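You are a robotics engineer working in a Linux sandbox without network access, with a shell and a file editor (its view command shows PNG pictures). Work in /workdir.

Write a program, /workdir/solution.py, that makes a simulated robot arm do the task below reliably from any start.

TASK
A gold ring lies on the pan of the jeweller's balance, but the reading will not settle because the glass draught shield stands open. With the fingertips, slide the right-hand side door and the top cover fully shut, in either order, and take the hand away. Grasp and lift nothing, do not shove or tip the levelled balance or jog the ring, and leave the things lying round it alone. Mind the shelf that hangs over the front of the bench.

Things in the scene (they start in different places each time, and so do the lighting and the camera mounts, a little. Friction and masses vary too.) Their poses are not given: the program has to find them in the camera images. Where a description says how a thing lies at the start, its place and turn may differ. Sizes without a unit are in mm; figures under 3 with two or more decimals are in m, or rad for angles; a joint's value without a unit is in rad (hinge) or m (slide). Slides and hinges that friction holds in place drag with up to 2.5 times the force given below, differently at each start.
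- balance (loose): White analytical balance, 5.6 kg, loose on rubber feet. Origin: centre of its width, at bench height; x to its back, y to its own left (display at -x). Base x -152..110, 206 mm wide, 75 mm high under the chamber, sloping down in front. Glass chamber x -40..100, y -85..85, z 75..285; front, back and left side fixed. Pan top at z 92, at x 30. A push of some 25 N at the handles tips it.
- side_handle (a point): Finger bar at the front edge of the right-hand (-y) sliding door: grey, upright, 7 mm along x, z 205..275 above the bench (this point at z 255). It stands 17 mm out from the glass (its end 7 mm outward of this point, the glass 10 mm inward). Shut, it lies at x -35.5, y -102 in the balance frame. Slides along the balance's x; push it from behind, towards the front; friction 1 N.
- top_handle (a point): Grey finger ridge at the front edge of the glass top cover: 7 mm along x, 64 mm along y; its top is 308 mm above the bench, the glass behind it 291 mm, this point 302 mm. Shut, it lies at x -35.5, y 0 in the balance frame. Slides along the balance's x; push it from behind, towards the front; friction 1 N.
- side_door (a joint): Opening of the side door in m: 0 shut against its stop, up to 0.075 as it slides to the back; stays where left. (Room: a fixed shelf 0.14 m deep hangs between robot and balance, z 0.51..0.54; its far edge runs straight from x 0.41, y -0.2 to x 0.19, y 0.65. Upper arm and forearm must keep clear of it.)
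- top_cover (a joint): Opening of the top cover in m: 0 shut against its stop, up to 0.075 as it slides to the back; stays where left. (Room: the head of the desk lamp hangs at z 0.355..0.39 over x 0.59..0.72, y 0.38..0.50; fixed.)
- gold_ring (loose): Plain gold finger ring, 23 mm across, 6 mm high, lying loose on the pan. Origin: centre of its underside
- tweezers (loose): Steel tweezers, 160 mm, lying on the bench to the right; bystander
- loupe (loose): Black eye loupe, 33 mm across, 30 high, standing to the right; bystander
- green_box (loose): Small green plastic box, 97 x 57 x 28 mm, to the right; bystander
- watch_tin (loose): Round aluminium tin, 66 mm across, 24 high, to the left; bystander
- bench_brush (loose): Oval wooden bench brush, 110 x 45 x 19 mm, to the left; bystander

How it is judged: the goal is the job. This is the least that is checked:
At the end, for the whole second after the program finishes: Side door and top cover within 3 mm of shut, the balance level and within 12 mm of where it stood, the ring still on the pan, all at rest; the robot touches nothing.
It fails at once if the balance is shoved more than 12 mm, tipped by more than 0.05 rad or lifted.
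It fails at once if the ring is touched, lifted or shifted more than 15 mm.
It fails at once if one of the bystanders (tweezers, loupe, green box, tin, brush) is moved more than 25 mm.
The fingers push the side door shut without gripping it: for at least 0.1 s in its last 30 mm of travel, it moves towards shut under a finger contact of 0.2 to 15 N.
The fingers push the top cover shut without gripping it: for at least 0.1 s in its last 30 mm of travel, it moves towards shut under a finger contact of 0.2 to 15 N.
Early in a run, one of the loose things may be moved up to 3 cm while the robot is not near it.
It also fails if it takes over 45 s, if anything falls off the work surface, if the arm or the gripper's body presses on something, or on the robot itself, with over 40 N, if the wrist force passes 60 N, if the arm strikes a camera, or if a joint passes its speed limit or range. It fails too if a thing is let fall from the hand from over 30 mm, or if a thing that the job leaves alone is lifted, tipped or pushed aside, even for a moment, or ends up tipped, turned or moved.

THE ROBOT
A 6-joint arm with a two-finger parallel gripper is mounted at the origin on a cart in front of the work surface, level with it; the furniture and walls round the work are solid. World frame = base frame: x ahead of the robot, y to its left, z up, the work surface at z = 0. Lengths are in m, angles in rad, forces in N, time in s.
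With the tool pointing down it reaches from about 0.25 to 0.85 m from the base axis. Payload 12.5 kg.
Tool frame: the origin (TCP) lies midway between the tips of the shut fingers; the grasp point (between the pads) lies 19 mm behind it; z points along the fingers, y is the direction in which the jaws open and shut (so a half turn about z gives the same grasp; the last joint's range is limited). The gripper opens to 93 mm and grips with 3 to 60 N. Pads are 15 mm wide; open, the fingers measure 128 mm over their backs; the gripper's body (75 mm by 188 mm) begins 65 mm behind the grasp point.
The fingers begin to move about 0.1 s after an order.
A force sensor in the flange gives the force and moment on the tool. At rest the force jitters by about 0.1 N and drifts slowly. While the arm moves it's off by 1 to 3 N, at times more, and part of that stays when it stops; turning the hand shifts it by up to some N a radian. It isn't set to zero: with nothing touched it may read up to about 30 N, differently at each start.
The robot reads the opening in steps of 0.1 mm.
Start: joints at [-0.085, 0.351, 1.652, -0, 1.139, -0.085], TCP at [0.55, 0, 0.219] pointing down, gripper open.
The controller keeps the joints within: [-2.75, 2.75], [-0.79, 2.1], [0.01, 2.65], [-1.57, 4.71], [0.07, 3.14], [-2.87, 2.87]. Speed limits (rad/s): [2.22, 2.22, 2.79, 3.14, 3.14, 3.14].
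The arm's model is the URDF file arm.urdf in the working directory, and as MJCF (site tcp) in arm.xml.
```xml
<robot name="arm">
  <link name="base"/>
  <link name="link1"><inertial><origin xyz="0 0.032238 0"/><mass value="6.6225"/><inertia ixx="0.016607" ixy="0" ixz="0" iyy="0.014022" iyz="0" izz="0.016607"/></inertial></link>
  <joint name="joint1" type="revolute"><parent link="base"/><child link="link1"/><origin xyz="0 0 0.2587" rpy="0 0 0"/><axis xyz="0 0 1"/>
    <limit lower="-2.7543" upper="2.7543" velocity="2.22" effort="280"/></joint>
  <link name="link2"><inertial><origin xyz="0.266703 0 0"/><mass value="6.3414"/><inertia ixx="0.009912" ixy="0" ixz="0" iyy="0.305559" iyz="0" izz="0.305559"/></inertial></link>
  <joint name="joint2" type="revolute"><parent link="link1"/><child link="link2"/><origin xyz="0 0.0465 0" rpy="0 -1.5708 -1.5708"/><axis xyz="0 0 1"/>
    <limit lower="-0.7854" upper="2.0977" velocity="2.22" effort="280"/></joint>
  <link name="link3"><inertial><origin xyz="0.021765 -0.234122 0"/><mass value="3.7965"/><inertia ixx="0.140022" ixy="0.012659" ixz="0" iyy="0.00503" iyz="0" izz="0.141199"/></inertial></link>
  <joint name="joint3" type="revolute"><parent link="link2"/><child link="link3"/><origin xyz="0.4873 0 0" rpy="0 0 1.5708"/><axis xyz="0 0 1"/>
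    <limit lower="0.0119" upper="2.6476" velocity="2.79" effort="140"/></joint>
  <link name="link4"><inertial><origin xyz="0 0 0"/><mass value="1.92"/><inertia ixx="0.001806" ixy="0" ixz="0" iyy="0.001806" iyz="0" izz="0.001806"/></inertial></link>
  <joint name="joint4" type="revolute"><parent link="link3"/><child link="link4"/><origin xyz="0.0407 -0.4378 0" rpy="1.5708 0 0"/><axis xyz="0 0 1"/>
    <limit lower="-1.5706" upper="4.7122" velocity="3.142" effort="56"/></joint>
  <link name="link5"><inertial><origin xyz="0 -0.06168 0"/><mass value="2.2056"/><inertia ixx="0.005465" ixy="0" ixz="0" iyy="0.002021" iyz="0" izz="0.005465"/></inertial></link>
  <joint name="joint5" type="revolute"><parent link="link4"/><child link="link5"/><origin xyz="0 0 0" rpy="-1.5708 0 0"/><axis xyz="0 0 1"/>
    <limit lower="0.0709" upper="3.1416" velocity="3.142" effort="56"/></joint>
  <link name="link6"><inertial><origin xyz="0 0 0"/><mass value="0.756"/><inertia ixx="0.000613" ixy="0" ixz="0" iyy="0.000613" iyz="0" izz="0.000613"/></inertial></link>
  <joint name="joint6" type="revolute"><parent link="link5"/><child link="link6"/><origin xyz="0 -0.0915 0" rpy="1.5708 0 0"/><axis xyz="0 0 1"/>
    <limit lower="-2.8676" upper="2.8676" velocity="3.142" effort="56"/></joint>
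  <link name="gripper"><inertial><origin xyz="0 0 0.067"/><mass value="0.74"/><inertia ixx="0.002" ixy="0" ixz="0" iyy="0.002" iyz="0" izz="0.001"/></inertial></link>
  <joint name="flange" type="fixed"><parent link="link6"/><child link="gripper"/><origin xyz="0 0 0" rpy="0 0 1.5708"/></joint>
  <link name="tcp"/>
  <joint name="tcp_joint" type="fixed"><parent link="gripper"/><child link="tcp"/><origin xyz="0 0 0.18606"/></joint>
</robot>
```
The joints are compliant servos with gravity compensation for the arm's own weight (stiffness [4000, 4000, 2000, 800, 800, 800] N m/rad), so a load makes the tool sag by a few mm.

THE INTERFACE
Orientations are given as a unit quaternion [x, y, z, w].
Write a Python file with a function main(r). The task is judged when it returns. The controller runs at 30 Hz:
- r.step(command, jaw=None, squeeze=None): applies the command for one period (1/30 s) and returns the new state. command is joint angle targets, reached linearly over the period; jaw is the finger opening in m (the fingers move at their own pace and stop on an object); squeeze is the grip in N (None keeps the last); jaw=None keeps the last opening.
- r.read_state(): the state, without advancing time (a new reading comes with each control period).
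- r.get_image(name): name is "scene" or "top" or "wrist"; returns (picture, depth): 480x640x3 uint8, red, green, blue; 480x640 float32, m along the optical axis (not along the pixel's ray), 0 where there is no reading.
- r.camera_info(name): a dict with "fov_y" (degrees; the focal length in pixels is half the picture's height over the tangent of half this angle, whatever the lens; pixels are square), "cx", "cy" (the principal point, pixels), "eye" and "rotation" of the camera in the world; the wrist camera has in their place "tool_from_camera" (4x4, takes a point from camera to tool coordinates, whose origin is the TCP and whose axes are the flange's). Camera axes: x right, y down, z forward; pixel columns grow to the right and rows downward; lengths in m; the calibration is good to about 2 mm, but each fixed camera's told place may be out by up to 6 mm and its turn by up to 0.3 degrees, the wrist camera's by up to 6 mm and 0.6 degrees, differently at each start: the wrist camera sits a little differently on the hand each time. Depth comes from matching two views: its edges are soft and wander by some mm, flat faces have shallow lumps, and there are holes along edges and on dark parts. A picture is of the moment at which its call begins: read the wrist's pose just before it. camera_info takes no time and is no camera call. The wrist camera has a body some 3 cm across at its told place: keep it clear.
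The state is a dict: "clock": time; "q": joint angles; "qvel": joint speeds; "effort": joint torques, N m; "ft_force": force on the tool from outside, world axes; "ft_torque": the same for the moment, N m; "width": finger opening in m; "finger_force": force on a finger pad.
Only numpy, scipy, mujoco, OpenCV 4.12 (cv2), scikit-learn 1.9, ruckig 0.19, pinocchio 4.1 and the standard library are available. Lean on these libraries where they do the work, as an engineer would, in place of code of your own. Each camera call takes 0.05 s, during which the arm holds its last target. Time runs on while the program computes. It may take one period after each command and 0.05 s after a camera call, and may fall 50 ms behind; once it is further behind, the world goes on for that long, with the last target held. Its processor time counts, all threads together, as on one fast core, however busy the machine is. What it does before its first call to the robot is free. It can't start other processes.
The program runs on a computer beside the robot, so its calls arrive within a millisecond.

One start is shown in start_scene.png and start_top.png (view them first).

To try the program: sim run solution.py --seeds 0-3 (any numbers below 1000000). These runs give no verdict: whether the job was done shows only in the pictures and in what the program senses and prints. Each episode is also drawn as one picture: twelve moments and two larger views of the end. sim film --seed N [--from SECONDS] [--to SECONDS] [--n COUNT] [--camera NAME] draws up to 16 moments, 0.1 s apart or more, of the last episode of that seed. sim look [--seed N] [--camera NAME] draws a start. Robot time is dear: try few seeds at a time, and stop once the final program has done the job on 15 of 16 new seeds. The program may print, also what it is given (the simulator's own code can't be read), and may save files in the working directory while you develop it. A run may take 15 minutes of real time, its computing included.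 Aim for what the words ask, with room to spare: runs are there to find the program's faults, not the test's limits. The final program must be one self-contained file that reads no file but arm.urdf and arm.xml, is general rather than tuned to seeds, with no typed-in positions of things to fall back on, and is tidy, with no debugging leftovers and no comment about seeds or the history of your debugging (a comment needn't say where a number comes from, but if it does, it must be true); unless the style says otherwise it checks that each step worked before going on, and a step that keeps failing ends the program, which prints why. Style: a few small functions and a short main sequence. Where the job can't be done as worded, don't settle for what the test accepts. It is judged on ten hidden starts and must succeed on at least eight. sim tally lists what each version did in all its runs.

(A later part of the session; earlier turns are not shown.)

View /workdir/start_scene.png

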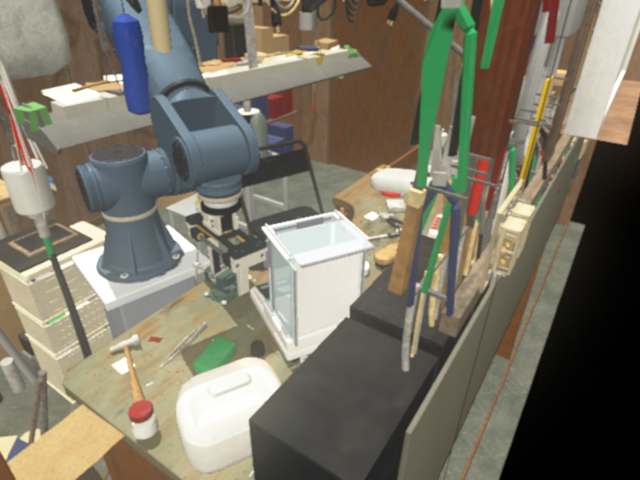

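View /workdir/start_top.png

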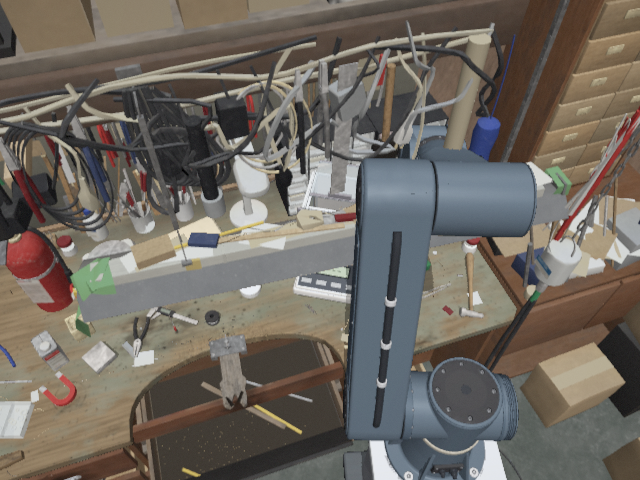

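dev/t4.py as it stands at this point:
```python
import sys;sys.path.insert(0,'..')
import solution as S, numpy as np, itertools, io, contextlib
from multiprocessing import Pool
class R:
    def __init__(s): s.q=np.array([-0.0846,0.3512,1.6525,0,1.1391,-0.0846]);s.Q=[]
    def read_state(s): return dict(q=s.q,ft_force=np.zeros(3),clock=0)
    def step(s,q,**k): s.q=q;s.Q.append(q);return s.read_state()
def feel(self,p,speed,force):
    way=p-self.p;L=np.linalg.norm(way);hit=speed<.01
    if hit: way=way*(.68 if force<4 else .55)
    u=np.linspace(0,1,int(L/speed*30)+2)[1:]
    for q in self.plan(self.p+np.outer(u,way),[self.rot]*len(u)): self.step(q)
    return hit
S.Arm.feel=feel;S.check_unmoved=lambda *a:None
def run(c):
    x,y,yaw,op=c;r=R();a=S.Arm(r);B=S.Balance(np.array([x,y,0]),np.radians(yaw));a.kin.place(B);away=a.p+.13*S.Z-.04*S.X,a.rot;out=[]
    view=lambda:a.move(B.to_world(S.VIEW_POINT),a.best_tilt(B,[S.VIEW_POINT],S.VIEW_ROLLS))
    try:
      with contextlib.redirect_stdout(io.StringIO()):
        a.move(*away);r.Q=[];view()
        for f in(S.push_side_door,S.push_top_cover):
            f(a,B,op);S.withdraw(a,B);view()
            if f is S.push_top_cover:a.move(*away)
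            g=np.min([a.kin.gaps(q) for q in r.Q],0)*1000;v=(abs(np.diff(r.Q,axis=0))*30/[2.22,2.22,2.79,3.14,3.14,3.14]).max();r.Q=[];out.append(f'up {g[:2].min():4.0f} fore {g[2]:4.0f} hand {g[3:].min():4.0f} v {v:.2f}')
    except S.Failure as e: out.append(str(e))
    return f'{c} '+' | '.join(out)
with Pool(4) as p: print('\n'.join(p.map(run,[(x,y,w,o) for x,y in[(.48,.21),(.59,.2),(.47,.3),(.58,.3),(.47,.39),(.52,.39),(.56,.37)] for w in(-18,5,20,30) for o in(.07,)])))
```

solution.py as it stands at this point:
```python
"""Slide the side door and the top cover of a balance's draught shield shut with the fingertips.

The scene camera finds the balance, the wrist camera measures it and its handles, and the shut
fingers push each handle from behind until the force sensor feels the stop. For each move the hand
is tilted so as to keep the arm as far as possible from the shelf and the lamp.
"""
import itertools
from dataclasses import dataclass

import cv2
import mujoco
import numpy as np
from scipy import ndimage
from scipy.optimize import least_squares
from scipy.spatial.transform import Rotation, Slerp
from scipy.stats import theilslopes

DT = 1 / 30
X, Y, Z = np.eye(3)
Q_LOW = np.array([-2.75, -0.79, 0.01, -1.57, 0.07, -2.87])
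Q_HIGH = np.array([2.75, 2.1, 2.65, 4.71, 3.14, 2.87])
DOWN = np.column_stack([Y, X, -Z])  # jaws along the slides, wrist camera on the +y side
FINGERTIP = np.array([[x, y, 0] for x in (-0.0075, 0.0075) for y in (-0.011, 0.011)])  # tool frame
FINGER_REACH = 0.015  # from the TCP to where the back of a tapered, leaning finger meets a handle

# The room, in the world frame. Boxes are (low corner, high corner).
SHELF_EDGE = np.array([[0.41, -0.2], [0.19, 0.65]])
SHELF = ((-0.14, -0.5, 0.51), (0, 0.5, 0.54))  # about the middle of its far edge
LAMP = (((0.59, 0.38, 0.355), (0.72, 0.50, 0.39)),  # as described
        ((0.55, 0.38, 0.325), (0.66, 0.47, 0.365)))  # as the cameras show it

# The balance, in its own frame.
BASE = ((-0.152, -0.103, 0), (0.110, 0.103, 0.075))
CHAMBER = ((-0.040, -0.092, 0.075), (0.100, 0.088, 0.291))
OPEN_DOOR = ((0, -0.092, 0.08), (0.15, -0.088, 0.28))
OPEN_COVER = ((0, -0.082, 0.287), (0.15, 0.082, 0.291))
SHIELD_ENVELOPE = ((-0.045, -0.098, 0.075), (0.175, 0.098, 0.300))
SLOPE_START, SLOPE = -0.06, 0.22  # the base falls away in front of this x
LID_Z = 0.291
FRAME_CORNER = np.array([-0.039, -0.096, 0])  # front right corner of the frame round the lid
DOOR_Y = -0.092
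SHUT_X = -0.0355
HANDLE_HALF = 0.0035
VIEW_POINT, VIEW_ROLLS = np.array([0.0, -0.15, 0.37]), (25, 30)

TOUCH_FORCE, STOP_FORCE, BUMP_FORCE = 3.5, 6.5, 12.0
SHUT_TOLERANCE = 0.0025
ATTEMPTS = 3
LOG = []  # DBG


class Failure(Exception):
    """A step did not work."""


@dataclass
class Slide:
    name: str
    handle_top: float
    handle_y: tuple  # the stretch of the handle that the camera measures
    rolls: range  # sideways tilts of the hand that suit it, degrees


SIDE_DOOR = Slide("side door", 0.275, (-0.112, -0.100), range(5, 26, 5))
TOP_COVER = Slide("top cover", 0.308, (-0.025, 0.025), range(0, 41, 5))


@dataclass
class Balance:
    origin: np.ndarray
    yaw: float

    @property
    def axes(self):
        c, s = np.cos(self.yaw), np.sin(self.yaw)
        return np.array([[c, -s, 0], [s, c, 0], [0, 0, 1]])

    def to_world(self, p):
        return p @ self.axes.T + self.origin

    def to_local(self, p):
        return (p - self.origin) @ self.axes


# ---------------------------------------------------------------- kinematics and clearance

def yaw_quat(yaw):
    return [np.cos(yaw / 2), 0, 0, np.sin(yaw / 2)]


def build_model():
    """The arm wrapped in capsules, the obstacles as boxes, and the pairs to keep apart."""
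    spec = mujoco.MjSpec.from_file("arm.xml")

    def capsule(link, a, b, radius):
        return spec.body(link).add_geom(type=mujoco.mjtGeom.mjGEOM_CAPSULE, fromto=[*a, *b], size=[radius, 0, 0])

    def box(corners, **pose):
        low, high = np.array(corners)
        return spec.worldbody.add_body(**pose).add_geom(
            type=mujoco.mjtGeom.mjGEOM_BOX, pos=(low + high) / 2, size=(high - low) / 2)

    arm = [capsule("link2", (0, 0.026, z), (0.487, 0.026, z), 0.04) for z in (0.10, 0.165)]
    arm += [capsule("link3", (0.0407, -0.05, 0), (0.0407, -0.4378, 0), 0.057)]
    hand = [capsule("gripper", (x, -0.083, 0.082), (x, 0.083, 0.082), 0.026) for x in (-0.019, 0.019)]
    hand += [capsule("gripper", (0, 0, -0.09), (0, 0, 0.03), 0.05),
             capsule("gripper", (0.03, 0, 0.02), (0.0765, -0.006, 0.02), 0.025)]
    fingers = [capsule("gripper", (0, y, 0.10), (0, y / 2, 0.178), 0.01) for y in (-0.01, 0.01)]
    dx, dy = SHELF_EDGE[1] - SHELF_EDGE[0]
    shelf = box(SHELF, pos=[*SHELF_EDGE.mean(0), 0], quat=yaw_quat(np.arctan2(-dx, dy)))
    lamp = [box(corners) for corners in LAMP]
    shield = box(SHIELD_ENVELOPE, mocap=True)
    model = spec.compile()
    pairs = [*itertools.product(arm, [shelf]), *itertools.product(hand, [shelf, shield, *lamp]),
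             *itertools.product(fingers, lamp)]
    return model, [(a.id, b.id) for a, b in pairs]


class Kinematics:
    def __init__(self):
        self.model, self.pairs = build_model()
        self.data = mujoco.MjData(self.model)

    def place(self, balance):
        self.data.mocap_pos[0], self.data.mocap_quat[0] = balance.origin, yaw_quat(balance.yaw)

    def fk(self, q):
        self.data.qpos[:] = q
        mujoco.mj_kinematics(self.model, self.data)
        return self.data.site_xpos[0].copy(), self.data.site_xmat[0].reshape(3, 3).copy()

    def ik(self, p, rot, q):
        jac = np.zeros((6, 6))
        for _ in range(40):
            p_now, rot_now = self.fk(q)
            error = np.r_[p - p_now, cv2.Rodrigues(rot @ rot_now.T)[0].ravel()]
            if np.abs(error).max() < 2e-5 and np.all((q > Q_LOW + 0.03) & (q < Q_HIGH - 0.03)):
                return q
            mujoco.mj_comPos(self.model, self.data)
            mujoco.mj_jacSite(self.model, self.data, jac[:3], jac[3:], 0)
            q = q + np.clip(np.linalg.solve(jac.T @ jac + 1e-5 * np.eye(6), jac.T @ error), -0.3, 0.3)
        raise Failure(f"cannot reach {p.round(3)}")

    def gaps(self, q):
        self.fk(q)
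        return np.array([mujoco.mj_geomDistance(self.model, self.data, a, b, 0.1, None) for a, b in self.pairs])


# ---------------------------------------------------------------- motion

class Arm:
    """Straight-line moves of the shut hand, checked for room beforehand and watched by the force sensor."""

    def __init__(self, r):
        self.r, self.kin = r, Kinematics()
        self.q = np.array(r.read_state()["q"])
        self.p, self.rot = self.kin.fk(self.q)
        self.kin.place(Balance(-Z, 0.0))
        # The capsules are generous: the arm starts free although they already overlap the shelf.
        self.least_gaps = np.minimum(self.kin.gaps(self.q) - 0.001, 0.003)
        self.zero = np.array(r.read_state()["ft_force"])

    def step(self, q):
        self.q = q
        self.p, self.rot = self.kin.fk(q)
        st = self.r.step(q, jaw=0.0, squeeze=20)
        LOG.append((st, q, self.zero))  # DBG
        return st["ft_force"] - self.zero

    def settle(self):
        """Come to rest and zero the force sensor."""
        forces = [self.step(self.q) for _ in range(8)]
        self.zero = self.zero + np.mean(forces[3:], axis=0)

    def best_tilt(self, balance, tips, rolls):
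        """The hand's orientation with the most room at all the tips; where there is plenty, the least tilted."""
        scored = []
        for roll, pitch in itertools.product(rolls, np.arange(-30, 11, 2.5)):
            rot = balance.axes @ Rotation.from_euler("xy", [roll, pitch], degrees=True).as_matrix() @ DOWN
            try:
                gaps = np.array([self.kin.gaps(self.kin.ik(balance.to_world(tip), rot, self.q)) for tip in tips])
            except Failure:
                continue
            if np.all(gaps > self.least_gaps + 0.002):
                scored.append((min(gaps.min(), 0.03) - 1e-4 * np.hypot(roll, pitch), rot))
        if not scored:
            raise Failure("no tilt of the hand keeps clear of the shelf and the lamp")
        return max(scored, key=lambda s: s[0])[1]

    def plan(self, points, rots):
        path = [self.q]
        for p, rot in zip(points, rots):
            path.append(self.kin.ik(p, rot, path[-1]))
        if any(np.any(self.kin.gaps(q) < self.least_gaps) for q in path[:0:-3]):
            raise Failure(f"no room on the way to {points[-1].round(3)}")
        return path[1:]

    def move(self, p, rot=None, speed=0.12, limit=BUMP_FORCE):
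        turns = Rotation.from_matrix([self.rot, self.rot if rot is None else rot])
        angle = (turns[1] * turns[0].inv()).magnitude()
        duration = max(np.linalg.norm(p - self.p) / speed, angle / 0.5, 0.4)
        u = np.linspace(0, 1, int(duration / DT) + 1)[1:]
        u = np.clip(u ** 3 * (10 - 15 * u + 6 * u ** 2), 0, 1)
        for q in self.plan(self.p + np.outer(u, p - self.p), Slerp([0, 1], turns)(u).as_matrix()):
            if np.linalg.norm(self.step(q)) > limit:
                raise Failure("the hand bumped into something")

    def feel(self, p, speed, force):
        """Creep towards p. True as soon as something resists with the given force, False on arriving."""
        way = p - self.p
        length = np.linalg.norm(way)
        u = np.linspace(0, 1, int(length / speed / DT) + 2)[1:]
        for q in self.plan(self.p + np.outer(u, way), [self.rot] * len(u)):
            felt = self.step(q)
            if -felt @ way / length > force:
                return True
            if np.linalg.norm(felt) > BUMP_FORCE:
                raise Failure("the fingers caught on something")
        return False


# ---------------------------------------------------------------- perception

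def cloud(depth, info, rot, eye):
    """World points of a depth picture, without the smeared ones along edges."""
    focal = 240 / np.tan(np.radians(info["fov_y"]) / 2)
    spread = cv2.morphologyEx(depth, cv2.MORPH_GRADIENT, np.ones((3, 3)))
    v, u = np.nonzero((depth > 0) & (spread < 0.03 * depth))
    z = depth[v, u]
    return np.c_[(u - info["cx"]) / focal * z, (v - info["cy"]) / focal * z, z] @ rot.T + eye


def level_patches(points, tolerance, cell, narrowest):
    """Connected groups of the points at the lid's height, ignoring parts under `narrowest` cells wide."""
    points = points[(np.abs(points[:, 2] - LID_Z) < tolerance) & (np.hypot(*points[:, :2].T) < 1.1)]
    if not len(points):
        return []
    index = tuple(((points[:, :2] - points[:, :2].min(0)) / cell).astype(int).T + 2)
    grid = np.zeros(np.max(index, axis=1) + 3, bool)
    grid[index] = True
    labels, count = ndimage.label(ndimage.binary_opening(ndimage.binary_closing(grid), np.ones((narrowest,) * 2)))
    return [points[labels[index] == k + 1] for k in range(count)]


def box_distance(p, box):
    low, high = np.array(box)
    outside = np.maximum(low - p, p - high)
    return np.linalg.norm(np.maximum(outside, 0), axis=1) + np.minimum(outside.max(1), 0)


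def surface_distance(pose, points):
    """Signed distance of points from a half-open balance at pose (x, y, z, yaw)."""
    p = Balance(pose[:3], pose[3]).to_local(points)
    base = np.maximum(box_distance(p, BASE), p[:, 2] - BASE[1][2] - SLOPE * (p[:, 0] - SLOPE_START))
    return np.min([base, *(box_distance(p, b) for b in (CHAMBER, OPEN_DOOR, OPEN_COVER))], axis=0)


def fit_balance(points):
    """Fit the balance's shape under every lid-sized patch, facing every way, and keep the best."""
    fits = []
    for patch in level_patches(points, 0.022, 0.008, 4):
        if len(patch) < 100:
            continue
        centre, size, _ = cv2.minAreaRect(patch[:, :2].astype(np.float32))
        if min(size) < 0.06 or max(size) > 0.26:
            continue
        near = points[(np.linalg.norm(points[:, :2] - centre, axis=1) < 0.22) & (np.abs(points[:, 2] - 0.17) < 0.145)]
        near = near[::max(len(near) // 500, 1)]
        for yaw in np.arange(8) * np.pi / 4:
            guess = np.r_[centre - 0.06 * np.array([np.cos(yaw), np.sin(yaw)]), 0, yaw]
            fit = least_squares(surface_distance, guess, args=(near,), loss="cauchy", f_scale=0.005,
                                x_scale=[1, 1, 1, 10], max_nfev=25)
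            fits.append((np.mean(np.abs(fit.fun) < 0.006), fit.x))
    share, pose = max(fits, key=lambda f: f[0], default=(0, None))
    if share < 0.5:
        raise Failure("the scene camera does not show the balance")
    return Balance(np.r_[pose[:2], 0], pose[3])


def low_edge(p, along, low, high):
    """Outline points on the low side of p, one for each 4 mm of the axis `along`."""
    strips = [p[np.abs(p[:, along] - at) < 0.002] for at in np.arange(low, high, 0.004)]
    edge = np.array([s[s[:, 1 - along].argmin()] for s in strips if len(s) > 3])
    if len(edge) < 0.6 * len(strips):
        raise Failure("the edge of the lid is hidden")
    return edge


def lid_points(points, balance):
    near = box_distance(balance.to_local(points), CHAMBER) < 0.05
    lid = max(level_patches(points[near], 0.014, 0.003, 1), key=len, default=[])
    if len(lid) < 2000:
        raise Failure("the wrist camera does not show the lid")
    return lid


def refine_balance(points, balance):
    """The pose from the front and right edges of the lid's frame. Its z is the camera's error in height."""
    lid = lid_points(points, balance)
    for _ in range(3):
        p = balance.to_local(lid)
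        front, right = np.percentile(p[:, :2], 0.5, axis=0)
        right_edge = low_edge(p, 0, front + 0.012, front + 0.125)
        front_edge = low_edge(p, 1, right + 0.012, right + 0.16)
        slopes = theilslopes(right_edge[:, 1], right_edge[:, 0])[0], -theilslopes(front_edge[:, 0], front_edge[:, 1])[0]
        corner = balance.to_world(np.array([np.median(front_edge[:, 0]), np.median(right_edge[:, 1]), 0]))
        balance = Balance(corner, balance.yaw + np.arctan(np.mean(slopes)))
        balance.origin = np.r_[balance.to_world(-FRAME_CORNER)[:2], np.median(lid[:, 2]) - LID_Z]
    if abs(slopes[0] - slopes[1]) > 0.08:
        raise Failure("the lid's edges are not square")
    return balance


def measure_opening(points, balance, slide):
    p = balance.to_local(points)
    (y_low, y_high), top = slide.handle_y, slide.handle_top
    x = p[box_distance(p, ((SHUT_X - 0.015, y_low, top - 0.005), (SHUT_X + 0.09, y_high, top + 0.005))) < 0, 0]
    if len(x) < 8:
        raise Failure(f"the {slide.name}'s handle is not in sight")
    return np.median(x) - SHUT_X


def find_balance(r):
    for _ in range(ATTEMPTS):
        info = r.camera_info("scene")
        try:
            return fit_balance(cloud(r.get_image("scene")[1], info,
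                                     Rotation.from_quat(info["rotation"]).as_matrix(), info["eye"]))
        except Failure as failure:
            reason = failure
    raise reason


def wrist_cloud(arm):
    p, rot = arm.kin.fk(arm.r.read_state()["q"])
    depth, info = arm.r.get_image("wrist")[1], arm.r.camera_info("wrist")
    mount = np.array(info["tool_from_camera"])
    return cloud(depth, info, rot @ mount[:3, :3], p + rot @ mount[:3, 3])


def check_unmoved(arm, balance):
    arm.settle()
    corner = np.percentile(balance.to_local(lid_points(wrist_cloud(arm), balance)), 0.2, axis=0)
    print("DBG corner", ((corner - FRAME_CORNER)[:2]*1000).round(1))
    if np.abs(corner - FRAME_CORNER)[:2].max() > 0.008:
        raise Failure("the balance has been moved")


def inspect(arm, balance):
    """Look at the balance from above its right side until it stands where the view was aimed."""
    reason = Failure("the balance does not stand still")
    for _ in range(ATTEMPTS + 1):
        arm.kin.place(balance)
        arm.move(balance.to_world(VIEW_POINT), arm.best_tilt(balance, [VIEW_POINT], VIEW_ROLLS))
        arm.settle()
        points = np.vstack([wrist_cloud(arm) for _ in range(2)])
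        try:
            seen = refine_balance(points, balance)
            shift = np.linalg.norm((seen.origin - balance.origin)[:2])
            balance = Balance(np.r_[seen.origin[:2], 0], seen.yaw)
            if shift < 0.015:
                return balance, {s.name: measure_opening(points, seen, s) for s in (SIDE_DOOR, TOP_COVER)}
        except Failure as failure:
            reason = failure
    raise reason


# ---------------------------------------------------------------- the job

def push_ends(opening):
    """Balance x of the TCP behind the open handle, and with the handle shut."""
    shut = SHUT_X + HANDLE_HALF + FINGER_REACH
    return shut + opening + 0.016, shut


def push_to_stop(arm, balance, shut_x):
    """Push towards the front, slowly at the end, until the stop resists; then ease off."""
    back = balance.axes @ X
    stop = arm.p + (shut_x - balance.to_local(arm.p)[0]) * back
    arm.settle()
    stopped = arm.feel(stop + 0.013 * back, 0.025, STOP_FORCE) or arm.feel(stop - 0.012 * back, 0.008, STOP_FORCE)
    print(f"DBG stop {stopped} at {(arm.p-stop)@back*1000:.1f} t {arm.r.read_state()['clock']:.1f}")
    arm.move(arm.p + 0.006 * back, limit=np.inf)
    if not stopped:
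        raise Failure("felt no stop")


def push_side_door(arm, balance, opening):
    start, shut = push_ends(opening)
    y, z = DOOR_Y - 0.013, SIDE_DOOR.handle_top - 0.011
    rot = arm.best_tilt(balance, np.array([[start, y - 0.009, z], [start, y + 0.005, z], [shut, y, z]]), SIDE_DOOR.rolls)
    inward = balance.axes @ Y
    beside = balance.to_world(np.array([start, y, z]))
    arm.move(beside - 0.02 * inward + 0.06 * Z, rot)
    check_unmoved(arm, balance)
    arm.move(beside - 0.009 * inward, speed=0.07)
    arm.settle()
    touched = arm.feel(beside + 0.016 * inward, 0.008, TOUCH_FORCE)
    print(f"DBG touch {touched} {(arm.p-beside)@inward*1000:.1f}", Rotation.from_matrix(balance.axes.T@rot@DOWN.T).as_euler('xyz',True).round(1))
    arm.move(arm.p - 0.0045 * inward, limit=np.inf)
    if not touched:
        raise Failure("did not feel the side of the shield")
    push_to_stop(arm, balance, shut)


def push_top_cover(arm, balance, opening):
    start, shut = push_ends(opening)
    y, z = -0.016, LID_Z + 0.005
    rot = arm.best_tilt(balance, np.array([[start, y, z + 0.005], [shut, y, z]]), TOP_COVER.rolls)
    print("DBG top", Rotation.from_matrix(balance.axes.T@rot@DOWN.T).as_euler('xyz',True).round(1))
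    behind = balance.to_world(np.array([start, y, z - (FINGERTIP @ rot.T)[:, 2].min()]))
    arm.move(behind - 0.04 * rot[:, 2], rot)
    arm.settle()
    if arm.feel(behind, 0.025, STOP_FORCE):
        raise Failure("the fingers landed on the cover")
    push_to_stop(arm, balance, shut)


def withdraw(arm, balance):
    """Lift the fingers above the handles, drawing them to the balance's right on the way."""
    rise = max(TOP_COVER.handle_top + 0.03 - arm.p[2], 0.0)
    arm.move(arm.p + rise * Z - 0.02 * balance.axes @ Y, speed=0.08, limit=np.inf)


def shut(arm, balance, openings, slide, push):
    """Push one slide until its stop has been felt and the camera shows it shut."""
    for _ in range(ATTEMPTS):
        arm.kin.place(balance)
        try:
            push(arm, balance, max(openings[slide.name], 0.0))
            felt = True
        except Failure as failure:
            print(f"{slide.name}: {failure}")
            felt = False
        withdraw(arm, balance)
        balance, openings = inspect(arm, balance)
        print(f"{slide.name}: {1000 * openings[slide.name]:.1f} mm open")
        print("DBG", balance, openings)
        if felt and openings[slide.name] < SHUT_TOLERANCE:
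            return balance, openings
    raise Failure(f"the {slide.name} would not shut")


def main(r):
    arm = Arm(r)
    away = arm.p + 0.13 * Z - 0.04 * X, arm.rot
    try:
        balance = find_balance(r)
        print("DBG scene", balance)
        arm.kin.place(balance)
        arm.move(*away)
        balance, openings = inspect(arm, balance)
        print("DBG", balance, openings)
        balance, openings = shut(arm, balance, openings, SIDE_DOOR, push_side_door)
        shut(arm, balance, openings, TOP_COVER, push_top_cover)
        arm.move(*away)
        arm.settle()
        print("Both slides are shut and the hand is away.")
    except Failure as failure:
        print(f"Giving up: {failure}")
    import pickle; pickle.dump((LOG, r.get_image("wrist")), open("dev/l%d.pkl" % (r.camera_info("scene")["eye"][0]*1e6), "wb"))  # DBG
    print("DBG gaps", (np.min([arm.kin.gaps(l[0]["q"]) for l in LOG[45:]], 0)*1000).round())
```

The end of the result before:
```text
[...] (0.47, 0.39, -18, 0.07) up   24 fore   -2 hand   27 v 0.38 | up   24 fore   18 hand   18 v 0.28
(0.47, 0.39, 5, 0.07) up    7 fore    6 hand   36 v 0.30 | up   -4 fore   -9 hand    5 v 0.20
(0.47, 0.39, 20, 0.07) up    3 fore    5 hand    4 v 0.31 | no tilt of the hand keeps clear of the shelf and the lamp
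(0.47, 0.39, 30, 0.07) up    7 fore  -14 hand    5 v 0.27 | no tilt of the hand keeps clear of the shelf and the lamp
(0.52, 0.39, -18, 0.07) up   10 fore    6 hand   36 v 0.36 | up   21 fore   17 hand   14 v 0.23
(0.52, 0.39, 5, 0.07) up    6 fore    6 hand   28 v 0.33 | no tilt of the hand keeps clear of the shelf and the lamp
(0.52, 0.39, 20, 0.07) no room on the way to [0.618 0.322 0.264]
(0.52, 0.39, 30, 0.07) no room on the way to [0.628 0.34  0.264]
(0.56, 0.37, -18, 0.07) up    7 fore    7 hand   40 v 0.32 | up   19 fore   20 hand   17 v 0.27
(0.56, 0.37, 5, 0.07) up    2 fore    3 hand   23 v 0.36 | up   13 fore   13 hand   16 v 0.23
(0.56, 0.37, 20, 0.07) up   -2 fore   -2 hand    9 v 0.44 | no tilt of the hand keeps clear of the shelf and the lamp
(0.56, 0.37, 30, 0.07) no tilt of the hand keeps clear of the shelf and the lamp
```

```bash
cd /workdir; python - <<'E'
s=open('solution.py').read()
s=s[:s.index('def main(r)')]+'''def main(r):
    b=find_balance(r);print("POSE %.3f %.3f %.1f"%(*b.origin[:2],np.degrees(b.yaw)))
'''
open('dev/survey.py','w').write(s)
E
sim run dev/survey.py --seeds 20-43 | grep -E "POSE|Error|Fail|refus" | sort -k2
```

```text
    POSE 0.504 0.300 1.9
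    POSE 0.508 0.275 12.8
    POSE 0.513 0.359 34.0
    POSE 0.517 0.250 11.9
    POSE 0.529 0.266 3.9
    POSE 0.531 0.321 0.4
    POSE 0.540 0.178 3.0
    POSE 0.541 0.267 2.9
    POSE 0.543 0.239 8.4
    POSE 0.545 0.239 1.4
    POSE 0.547 0.223 18.4
    POSE 0.547 0.241 8.4
    POSE 0.553 0.191 11.4
    POSE 0.563 0.259 -2.7
    POSE 0.566 0.243 1.5
    POSE 0.572 0.187 2.6
    POSE 0.572 0.225 11.6
    POSE 0.573 0.225 10.6
    POSE 0.574 0.183 -6.1
    POSE 0.577 0.246 10.0
    POSE 0.577 0.301 6.2
    POSE 0.578 0.256 13.3
    POSE 0.585 0.201 1.7
    POSE 0.588 0.212 7.1
```

```bash
cd /workdir/dev; cat > t5.py <<'E'
import sys;sys.path.insert(0,'..')
from solution import *
K=Kinematics();q0=np.array([-0.0846,0.3512,1.6525,0,1.1391,-0.0846]);K.place(Balance(-Z,0));print((K.gaps(q0)[:3]*1000).round())
def room(B,x,y,z,roll,pitch,off):
    rot=B.axes@Rotation.from_euler('xy',[roll,pitch],degrees=True).as_matrix()@DOWN
    return K.gaps(K.ik(B.to_world(np.array([x,y,z]))-off*rot[:,1],rot,q0)).min()*1000
for c in[(.504,.3,2),(.508,.275,13),(.513,.359,34),(.509,.38,15),(.54,.178,3),(.547,.223,18),(.572,.187,3),(.578,.256,13),(.588,.212,7),(.59,.21,15),(.581,.216,-17),(.5,.25,-15)]:
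    B=Balance(np.r_[c[:2],0],np.radians(c[2]));K.place(B);out=[]
    for off,dx in((0,.015),(.0465,0)):
        T=np.array([[[room(B,-.032+dx+o,-.104,.265,ro,pi,off) for o in(.085,0)] for pi in np.arange(-30,16,2.5)] for ro in(2.5,5,10,15,20)])
        out+=[T.min(2).max(),T.max(1).min(1).max()]
    print(c,np.round(out))
E
python t5.py
```

```text
[ -7. -27. -15.]
(0.504, 0.3, 2) [ 5. 13.  7.  9.]
(0.508, 0.275, 13) [ 3. 14.  6. 13.]
(0.513, 0.359, 34) [ 2.  9.  7. 14.]
(0.509, 0.38, 15) [ 6. 14.  9. 16.]
(0.54, 0.178, 3) [-8.  4. -6.  7.]
(0.547, 0.223, 18) [-8.  2. -5.  6.]
(0.572, 0.187, 3) [-13.  -1. -10.   3.]
(0.578, 0.256, 13) [-8.  1. -4.  7.]
(0.588, 0.212, 7) [-11.  -1.  -7.   4.]
(0.59, 0.21, 15) [-18.  -8. -14.  -2.]
(0.581, 0.216, -17) [-3.  7.  0. 11.]
(0.5, 0.25, -15) [-1.  4. -3. -3.]
```

```bash
cd /workdir; python - <<'E'
s=open('solution.py').read()
def rep(a,b):
    global s
    assert s.count(a)==1,a
    s=s.replace(a,b)
def block(a,b,new):
    global s
    i=s.index(a);j=s.index(b,i);s=s[:i]+new+s[j:]
block('LAMP = ','\n# The balance, in','''LAMP = ((0.59, 0.38, 0.355), (0.72, 0.50, 0.39))
LAMP_RIM = ((0.565, 0.44, 0.343), (0.576, 0.397, 0.343), (0.645, 0.415, 0.352))  # the shade juts out of that box
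''')
rep('lamp = [box(corners) for corners in LAMP]','lamp = [box(LAMP), *(capsule("world", a, b, 0.018) for a, b in zip(LAMP_RIM, LAMP_RIM[1:]))]')
block('    def best_tilt','\n# ---------------------------------------------------------------- perception','''    def tilt_score(self, tips, rot):
        """The room round the arm with the TCP at each of the tips; 3 cm is as good as more."""
        try:
            gaps = np.array([self.kin.gaps(self.kin.ik(tip, rot, self.q)) for tip in tips])
        except Failure:
            return -np.inf
        lean = np.arccos(np.clip(-rot[2, 2], -1, 1))
        return min(gaps.min(), 0.03) - 0.006 * lean if np.all(gaps > self.least_gaps + 0.002) else -np.inf

    def best_tilts(self, balance, stages, rolls):
        """One orientation for each stage (tips in the balance's frame): a shared roll, and a pitch of its own."""
        options = []
        for roll in rolls:
            tilts = Rotation.from_euler("xy", [(roll, pitch) for pitch in PITCHES], degrees=True)
            rots = balance.axes @ tilts.as_matrix() @ DOWN
            scores = np.array([[self.tilt_score(balance.to_world(np.array(tips)), rot) for rot in rots]
                               for tips in stages])
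            options.append((scores.max(1).min(), rots[scores.argmax(1)]))
        score, rots = max(options, key=lambda option: option[0])
        if score == -np.inf:
            raise Failure("no tilt of the hand keeps clear of the shelf and the lamp")
        return rots

    def line(self, p, rot, speed, smooth):
        """Yield the joint targets of a straight move, one for each period."""
        start, q = self.p, self.q
        turns = Rotation.from_matrix([self.rot, self.rot if rot is None else rot])
        angle = (turns[1] * turns[0].inv()).magnitude()
        duration = max(np.linalg.norm(p - start) / speed, angle / (0.45 if smooth else 0.2), 0.4)
        u = np.linspace(0, 1, int(duration / DT) + 1)[1:]
        if smooth:
            u = np.clip(u ** 3 * (10 - 15 * u + 6 * u ** 2), 0, 1)
        for share, rot_now in zip(u, Slerp([0, 1], turns)(u).as_matrix()):
            q = self.kin.ik(start + share * (p - start), rot_now, q)
            if np.any(self.kin.gaps(q) < self.least_gaps):
                raise Failure(f"no room on the way to {p.round(3)}")
            yield q

    def move(self, p, rot=None, speed=0.12, limit=BUMP_FORCE):
        for q in list(self.line(p, rot, speed, smooth=True)):
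            if np.linalg.norm(self.step(q)) > limit:
                raise Failure("the hand bumped into something")

    def feel(self, p, speed, force, rot=None):
        """Creep towards p. True as soon as something resists with the given force, False on arriving."""
        self.settle()
        way = (p - self.p) / np.linalg.norm(p - self.p)
        for q in self.line(p, rot, speed, smooth=False):
            felt = self.step(q)
            if -felt @ way > force:
                return True
            if np.linalg.norm(felt) > BUMP_FORCE:
                raise Failure("the fingers caught on something")
        return False

''')
rep('arm.best_tilt(balance, [VIEW_POINT], VIEW_ROLLS)','arm.best_tilts(balance, [[VIEW_POINT]], VIEW_ROLLS)[0]')
rep('VIEW_POINT, VIEW_ROLLS = np.array([0.0, -0.15, 0.37]), (25, 30)\n','''
# Tilts of the hand in degrees: roll takes the wrist to the balance's right, negative pitch to its front.
PITCHES = np.arange(-30, 11, 2.5)
SIDE_ROLLS, TOP_ROLLS, VIEW_ROLLS = (5, 10, 15, 20), (0, 8, 16, 24, 32, 40), (25, 30)
VIEW_POINT = np.array([0.0, -0.15, 0.37])  # the TCP in the balance's frame, for the wrist camera's view
''')
rep('''    rolls: range  # sideways tilts of the hand that suit it, degrees
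''','')
rep(', range(5, 26, 5))',')');rep(', range(0, 41, 5))',')')
rep('''HANDLE_HALF = 0.0035
''','''STOP_X = SHUT_X + 0.0035 + FINGER_REACH  # the TCP when a finger holds a handle against its stop
RUN_UP = 0.015  # the fingers start this far behind a handle
CREEP = 0.012  # the stop is felt for within this distance of where it is expected
''')
block('def push_ends','def withdraw','''def push_to_stop(arm, balance, rot, height):
    """Push to the front while turning to rot, then creep on until the stop resists, and ease off."""
    back = balance.axes @ X
    stop = balance.to_world(np.array([STOP_X, balance.to_local(arm.p)[1], height]))
    stopped = (arm.feel(stop + CREEP * back, 0.025, STOP_FORCE, rot)
               or arm.feel(stop - CREEP * back, 0.008, STOP_FORCE))
    print(f"DBG stop {stopped} at {(arm.p-stop)@back*1000:.1f} t {arm.r.read_state()['clock']:.1f}", Rotation.from_matrix(balance.axes.T@rot@DOWN.T).as_euler('xyz',True).round(1))
    arm.move(arm.p + 0.006 * back, limit=np.inf)
    if not stopped:
        raise Failure("felt no stop")


def push_side_door(arm, balance, opening):
    """Come down behind the bar, find the glass by touch, and push along it a few mm off."""
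    x, y, z = STOP_X + opening + RUN_UP, DOOR_Y - 0.013, SIDE_DOOR.handle_top - 0.011
    stages = [[(x, y - 0.008, z), (x, y + 0.008, z)], [(STOP_X - 0.005, y, z)]]
    first, last = arm.best_tilts(balance, stages, SIDE_ROLLS)
    beside, inward = balance.to_world(np.array([x, y, z])), balance.axes @ Y
    arm.move(beside - 0.015 * inward + 0.06 * Z, first)
    check_unmoved(arm, balance)
    arm.move(beside - 0.008 * inward, speed=0.07)
    touched = arm.feel(beside + 0.018 * inward, 0.008, TOUCH_FORCE)
    print(f"DBG touch {touched} {(arm.p-beside)@inward*1000:.1f}", Rotation.from_matrix(balance.axes.T@first@DOWN.T).as_euler('xyz',True).round(1))
    arm.move(arm.p - 0.005 * inward, limit=np.inf)
    if not touched:
        raise Failure("did not feel the glass")
    push_to_stop(arm, balance, last, z)


def push_top_cover(arm, balance, opening):
    """Come down behind the ridge, on the half away from the lamp, and push 5 mm above the glass."""
    x, y, z = STOP_X + opening + RUN_UP, -0.016, LID_Z + 0.005
    first, last = arm.best_tilts(balance, [[(x, y, z + 0.005)], [(STOP_X, y, z + 0.005)]], TOP_ROLLS)
    print("DBG top", Rotation.from_matrix(balance.axes.T@first@DOWN.T).as_euler('xyz',True).round(1))
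    z_first, z_last = (z - (FINGERTIP @ rot[2]).min() for rot in (first, last))
    behind = balance.to_world(np.array([x, y, z_first]))
    arm.move(behind - 0.04 * first[:, 2], first)
    if arm.feel(behind, 0.025, STOP_FORCE):
        raise Failure("the fingers landed on the cover")
    push_to_stop(arm, balance, last, z_last)


''')
open('solution.py','w').write(s)
t=open('dev/t4.py').read()
i=t.index('def feel');j=t.index('S.Arm.feel')
t=t[:i]+'''def feel(self,p,speed,force,rot=None):
    hit=speed<.01;p0=self.p;L=np.linalg.norm(p-p0)
    for q in self.line(p,rot,speed,False):
        self.step(q)
        if hit and np.linalg.norm(self.p-p0)>.62*L: break
    return hit
'''+t[j:]
t=t.replace('a.best_tilt(B,[S.VIEW_POINT],S.VIEW_ROLLS)','a.best_tilts(B,[[S.VIEW_POINT]],S.VIEW_ROLLS)[0]')
t=t[:t.index('with Pool')]+'''with Pool(4) as p: print('\\n'.join(p.map(run,[(x,y,w,o) for x,y in[(.54,.175),(.59,.2),(.50,.25),(.58,.3),(.49,.38),(.54,.37)] for w in(-18,5,20,34) for o in(.065,)]+[(.513,.359,34,.07),(.51,.38,15,.07),(.51,.38,15,0),(.59,.2,7,0.0)])))'''
open('dev/t4.py','w').write(t)
E
cd dev; python t4.py
```

```text
(0.54, 0.175, -18, 0.065) up   -0 fore    3 hand   27 v 0.30 | up   24 fore   27 hand   30 v 0.41
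(0.54, 0.175, 5, 0.065) up    1 fore   -1 hand   14 v 0.41 | up    8 fore   12 hand   30 v 0.45
(0.54, 0.175, 20, 0.065) up  -25 fore    2 hand    9 v 0.36 | up  -25 fore   23 hand   56 v 0.42
(0.54, 0.175, 34, 0.065) no tilt of the hand keeps clear of the shelf and the lamp
(0.59, 0.2, -18, 0.065) up    1 fore    4 hand   18 v 0.36 | up   24 fore   25 hand   43 v 0.39
(0.59, 0.2, 5, 0.065) up  -15 fore    6 hand    9 v 0.43 | up    1 fore   20 hand   43 v 0.48
(0.59, 0.2, 20, 0.065) no tilt of the hand keeps clear of the shelf and the lamp
(0.59, 0.2, 34, 0.065) no tilt of the hand keeps clear of the shelf and the lamp
(0.5, 0.25, -18, 0.065) up   14 fore   -3 hand   26 v 0.27 | up   24 fore   27 hand   26 v 0.39
(0.5, 0.25, 5, 0.065) up   12 fore    9 hand   27 v 0.31 | up   24 fore   28 hand   58 v 0.33
(0.5, 0.25, 20, 0.065) up   10 fore    9 hand   23 v 0.36 | up   18 fore   24 hand   54 v 0.41
(0.5, 0.25, 34, 0.065) up  -14 fore    7 hand   14 v 0.33 | up  -14 fore   28 hand   32 v 0.40
(0.58, 0.3, -18, 0.065) up    8 fore   13 hand   27 v 0.32 | up   24 fore   27 hand   49 v 0.29
(0.58, 0.3, 5, 0.065) up    7 fore    8 hand    9 v 0.41 | up   21 fore   24 hand   43 v 0.43
(0.58, 0.3, 20, 0.065) no tilt of the hand keeps clear of the shelf and the lamp
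(0.58, 0.3, 34, 0.065) no tilt of the hand keeps clear of the shelf and the lamp
(0.49, 0.38, -18, 0.065) up   19 fore    2 hand   27 v 0.34 | up   24 fore   22 hand   19 v 0.28
(0.49, 0.38, 5, 0.065) up   23 fore   11 hand   27 v 0.29 | up   24 fore   15 hand    8 v 0.19
(0.49, 0.38, 20, 0.065) up   14 fore   13 hand   12 v 0.29 | up   24 fore    8 hand    5 v 0.31
(0.49, 0.38, 34, 0.065) up    7 fore    2 hand    6 v 0.28 | up   24 fore   -1 hand    6 v 0.44
(0.54, 0.37, -18, 0.065) up   17 fore   11 hand   27 v 0.28 | up   24 fore   24 hand   26 v 0.21
(0.54, 0.37, 5, 0.065) up   11 fore   14 hand   27 v 0.31 | up   21 fore   19 hand   20 v 0.18
(0.54, 0.37, 20, 0.065) up    5 fore   10 hand   14 v 0.37 | up   24 fore   11 hand   12 v 0.22
(0.54, 0.37, 34, 0.065) no tilt of the hand keeps clear of the shelf and the lamp
(0.513, 0.359, 34, 0.07) up    9 fore    8 hand    5 v 0.36 | up    4 fore    5 hand    4 v 0.23
(0.51, 0.38, 15, 0.07) up   13 fore   14 hand   24 v 0.30 | up   17 fore   11 hand    6 v 0.14
(0.51, 0.38, 15, 0) up   16 fore   14 hand   36 v 0.27 | up   24 fore   16 hand   13 v 0.38
(0.59, 0.2, 7, 0.0) up   -5 fore    2 hand   33 v 0.36 | up   -5 fore   22 hand   58 v 0.44
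```

```bash
cd /workdir; sed -i 's/(0, 8, 16, 24, 32, 40), (25, 30)/(0, 8, 16, 24, 32, 40), (15,)/; s/np.array(\[0.0, -0.15, 0.37\])/np.array([0.0, -0.14, 0.385])/' solution.py; cd dev; python t4.py
```

```text
(0.54, 0.175, -18, 0.065) up   -0 fore    3 hand   27 v 0.20 | up   24 fore   27 hand   32 v 0.31
(0.54, 0.175, 5, 0.065) up    1 fore   -1 hand   14 v 0.23 | up   24 fore   27 hand   56 v 0.33
(0.54, 0.175, 20, 0.065) up  -14 fore    2 hand    9 v 0.29 | up    9 fore   28 hand   56 v 0.36
(0.54, 0.175, 34, 0.065) no tilt of the hand keeps clear of the shelf and the lamp
(0.59, 0.2, -18, 0.065) up    1 fore    4 hand   18 v 0.21 | up   24 fore   25 hand   43 v 0.29
(0.59, 0.2, 5, 0.065) up  -15 fore    6 hand    9 v 0.29 | up   23 fore   25 hand   43 v 0.35
(0.59, 0.2, 20, 0.065) no tilt of the hand keeps clear of the shelf and the lamp
(0.59, 0.2, 34, 0.065) no tilt of the hand keeps clear of the shelf and the lamp
(0.5, 0.25, -18, 0.065) up   14 fore   -3 hand   22 v 0.38 | up   24 fore   27 hand   22 v 0.31
(0.5, 0.25, 5, 0.065) up   12 fore    9 hand   27 v 0.20 | up   24 fore   28 hand   58 v 0.29
(0.5, 0.25, 20, 0.065) up   10 fore    9 hand   23 v 0.21 | up   24 fore   28 hand   54 v 0.32
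(0.5, 0.25, 34, 0.065) up    5 fore    7 hand   14 v 0.30 | up   24 fore   28 hand   32 v 0.36
(0.58, 0.3, -18, 0.065) up    8 fore   13 hand   27 v 0.23 | up   24 fore   27 hand   49 v 0.21
(0.58, 0.3, 5, 0.065) up    7 fore    8 hand    9 v 0.22 | up   21 fore   24 hand   43 v 0.27
(0.58, 0.3, 20, 0.065) no tilt of the hand keeps clear of the shelf and the lamp
(0.58, 0.3, 34, 0.065) no tilt of the hand keeps clear of the shelf and the lamp
(0.49, 0.38, -18, 0.065) up   19 fore    2 hand   27 v 0.33 | up   24 fore   22 hand   19 v 0.20
(0.49, 0.38, 5, 0.065) up   23 fore   11 hand   27 v 0.19 | up   24 fore   15 hand    8 v 0.22
(0.49, 0.38, 20, 0.065) up   14 fore   13 hand   12 v 0.26 | up   24 fore    8 hand    5 v 0.36
(0.49, 0.38, 34, 0.065) up    7 fore    2 hand    6 v 0.29 | up   24 fore   -1 hand    6 v 0.35
(0.54, 0.37, -18, 0.065) up   17 fore   11 hand   27 v 0.25 | up   24 fore   24 hand   26 v 0.18
(0.54, 0.37, 5, 0.065) up   11 fore   14 hand   27 v 0.22 | up   21 fore   19 hand   20 v 0.21
(0.54, 0.37, 20, 0.065) up    5 fore   10 hand   14 v 0.22 | up   24 fore   11 hand   12 v 0.21
(0.54, 0.37, 34, 0.065) no tilt of the hand keeps clear of the shelf and the lamp
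(0.513, 0.359, 34, 0.07) up    9 fore    8 hand    5 v 0.24 | up    4 fore    5 hand    4 v 0.21
(0.51, 0.38, 15, 0.07) up   13 fore   14 hand   24 v 0.23 | up   17 fore   11 hand    6 v 0.22
(0.51, 0.38, 15, 0) up   16 fore   14 hand   36 v 0.23 | up   24 fore   16 hand   13 v 0.30
(0.59, 0.2, 7, 0.0) up    0 fore    2 hand   33 v 0.32 | up   23 fore   31 hand   58 v 0.37
```

```bash
cd /workdir/dev; python - <<'E'
t=open('t4.py').read()
t=t[:t.index('with Pool')]+'''with Pool(4) as p: print('\\n'.join(p.map(run,[(*c,.065) for c in [(.508,.275,13),(.517,.25,12),(.54,.178,3),(.547,.223,18.4),(.553,.191,11.4),(.572,.187,2.6),(.572,.225,11.6),(.574,.183,-6),(.577,.246,10),(.577,.301,6.2),(.578,.256,13.3),(.585,.201,1.7),(.588,.212,7.1),(.539,.268,17)]])))'''
t=t.replace("g=np.min([a.kin.gaps(q) for q in r.Q],0)*1000;","G=np.array([a.kin.gaps(q) for q in r.Q])*1000;g=G.min(0);out.append(f'{B.to_local(a.kin.fk(r.Q[G[:,:2].min(1).argmin()])[0]).round(3)} pair {g[3:].argmin()}');")
open('t6.py','w').write(t)
E
python t6.py
```

```text
(0.508, 0.275, 13, 0.065) [-0.005 -0.102  0.264] pair 6 | up    9 fore   12 hand   27 v 0.20 | [-0.06  -0.268  0.348] pair 7 | up   24 fore   27 hand   48 v 0.29
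(0.517, 0.25, 12, 0.065) [-0.005 -0.102  0.264] pair 6 | up    8 fore    9 hand   23 v 0.20 | [-0.059 -0.243  0.348] pair 0 | up   24 fore   28 hand   58 v 0.30
(0.54, 0.178, 3, 0.065) [-0.005 -0.102  0.264] pair 6 | up   -3 fore    2 hand   18 v 0.23 | [-0.04  -0.176  0.348] pair 1 | up   24 fore   27 hand   56 v 0.33
(0.547, 0.223, 18.4, 0.065) [ 0.063 -0.113  0.264] pair 6 | up   -4 fore    5 hand    9 v 0.29 | [-0.106 -0.2    0.348] pair 6 | up   24 fore   29 hand   56 v 0.36
(0.553, 0.191, 11.4, 0.065) [ 0.063 -0.113  0.264] pair 6 | up   -5 fore    1 hand    9 v 0.30 | [-0.08  -0.179  0.348] pair 1 | up   24 fore   27 hand   52 v 0.37
(0.572, 0.187, 2.6, 0.065) [ 0.063 -0.113  0.264] pair 6 | up   -5 fore    1 hand    9 v 0.23 | [-0.071 -0.184  0.348] pair 1 | up   24 fore   26 hand   48 v 0.33
(0.572, 0.225, 11.6, 0.065) [ 0.063 -0.113  0.264] pair 6 | up   -9 fore    7 hand    9 v 0.29 | [-0.106 -0.208  0.348] pair 1 | up   24 fore   27 hand   48 v 0.35
(0.574, 0.183, -6, 0.065) [-0.005 -0.102  0.264] pair 6 | up   -3 fore    1 hand   14 v 0.21 | [-0.045 -0.189  0.348] pair 1 | up   24 fore   26 hand   48 v 0.30
(0.577, 0.246, 10, 0.065) [ 0.063 -0.113  0.264] pair 6 | up   -6 fore    8 hand    9 v 0.25 | [-0.109 -0.231  0.348] pair 1 | up   24 fore   27 hand   48 v 0.32
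(0.577, 0.301, 6.2, 0.065) [-0.005 -0.102  0.264] pair 6 | up    7 fore    8 hand    9 v 0.22 | [-0.005 -0.016  0.296] pair 1 | up   22 fore   24 hand   43 v 0.27
(0.578, 0.256, 13.3, 0.065) [ 0.063 -0.113  0.264] pair 6 | up  -10 fore    9 hand    9 v 0.25 | [-0.005 -0.016  0.296] pair 1 | up   23 fore   25 hand   43 v 0.32
(0.585, 0.201, 1.7, 0.065) [ 0.063 -0.113  0.264] pair 6 | up   -7 fore    4 hand    9 v 0.22 | [-0.081 -0.199  0.348] pair 1 | up   24 fore   25 hand   43 v 0.33
(0.588, 0.212, 7.1, 0.065) [ 0.063 -0.113  0.264] pair 6 | up  -15 fore    7 hand    9 v 0.29 | [-0.104 -0.201  0.348] pair 1 | up   24 fore   25 hand   43 v 0.35
(0.539, 0.268, 17, 0.065) [-0.005 -0.102  0.264] pair 6 | up    5 fore    8 hand   14 v 0.22 | [-0.106 -0.248  0.348] pair 7 | up   24 fore   29 hand   53 v 0.31
```

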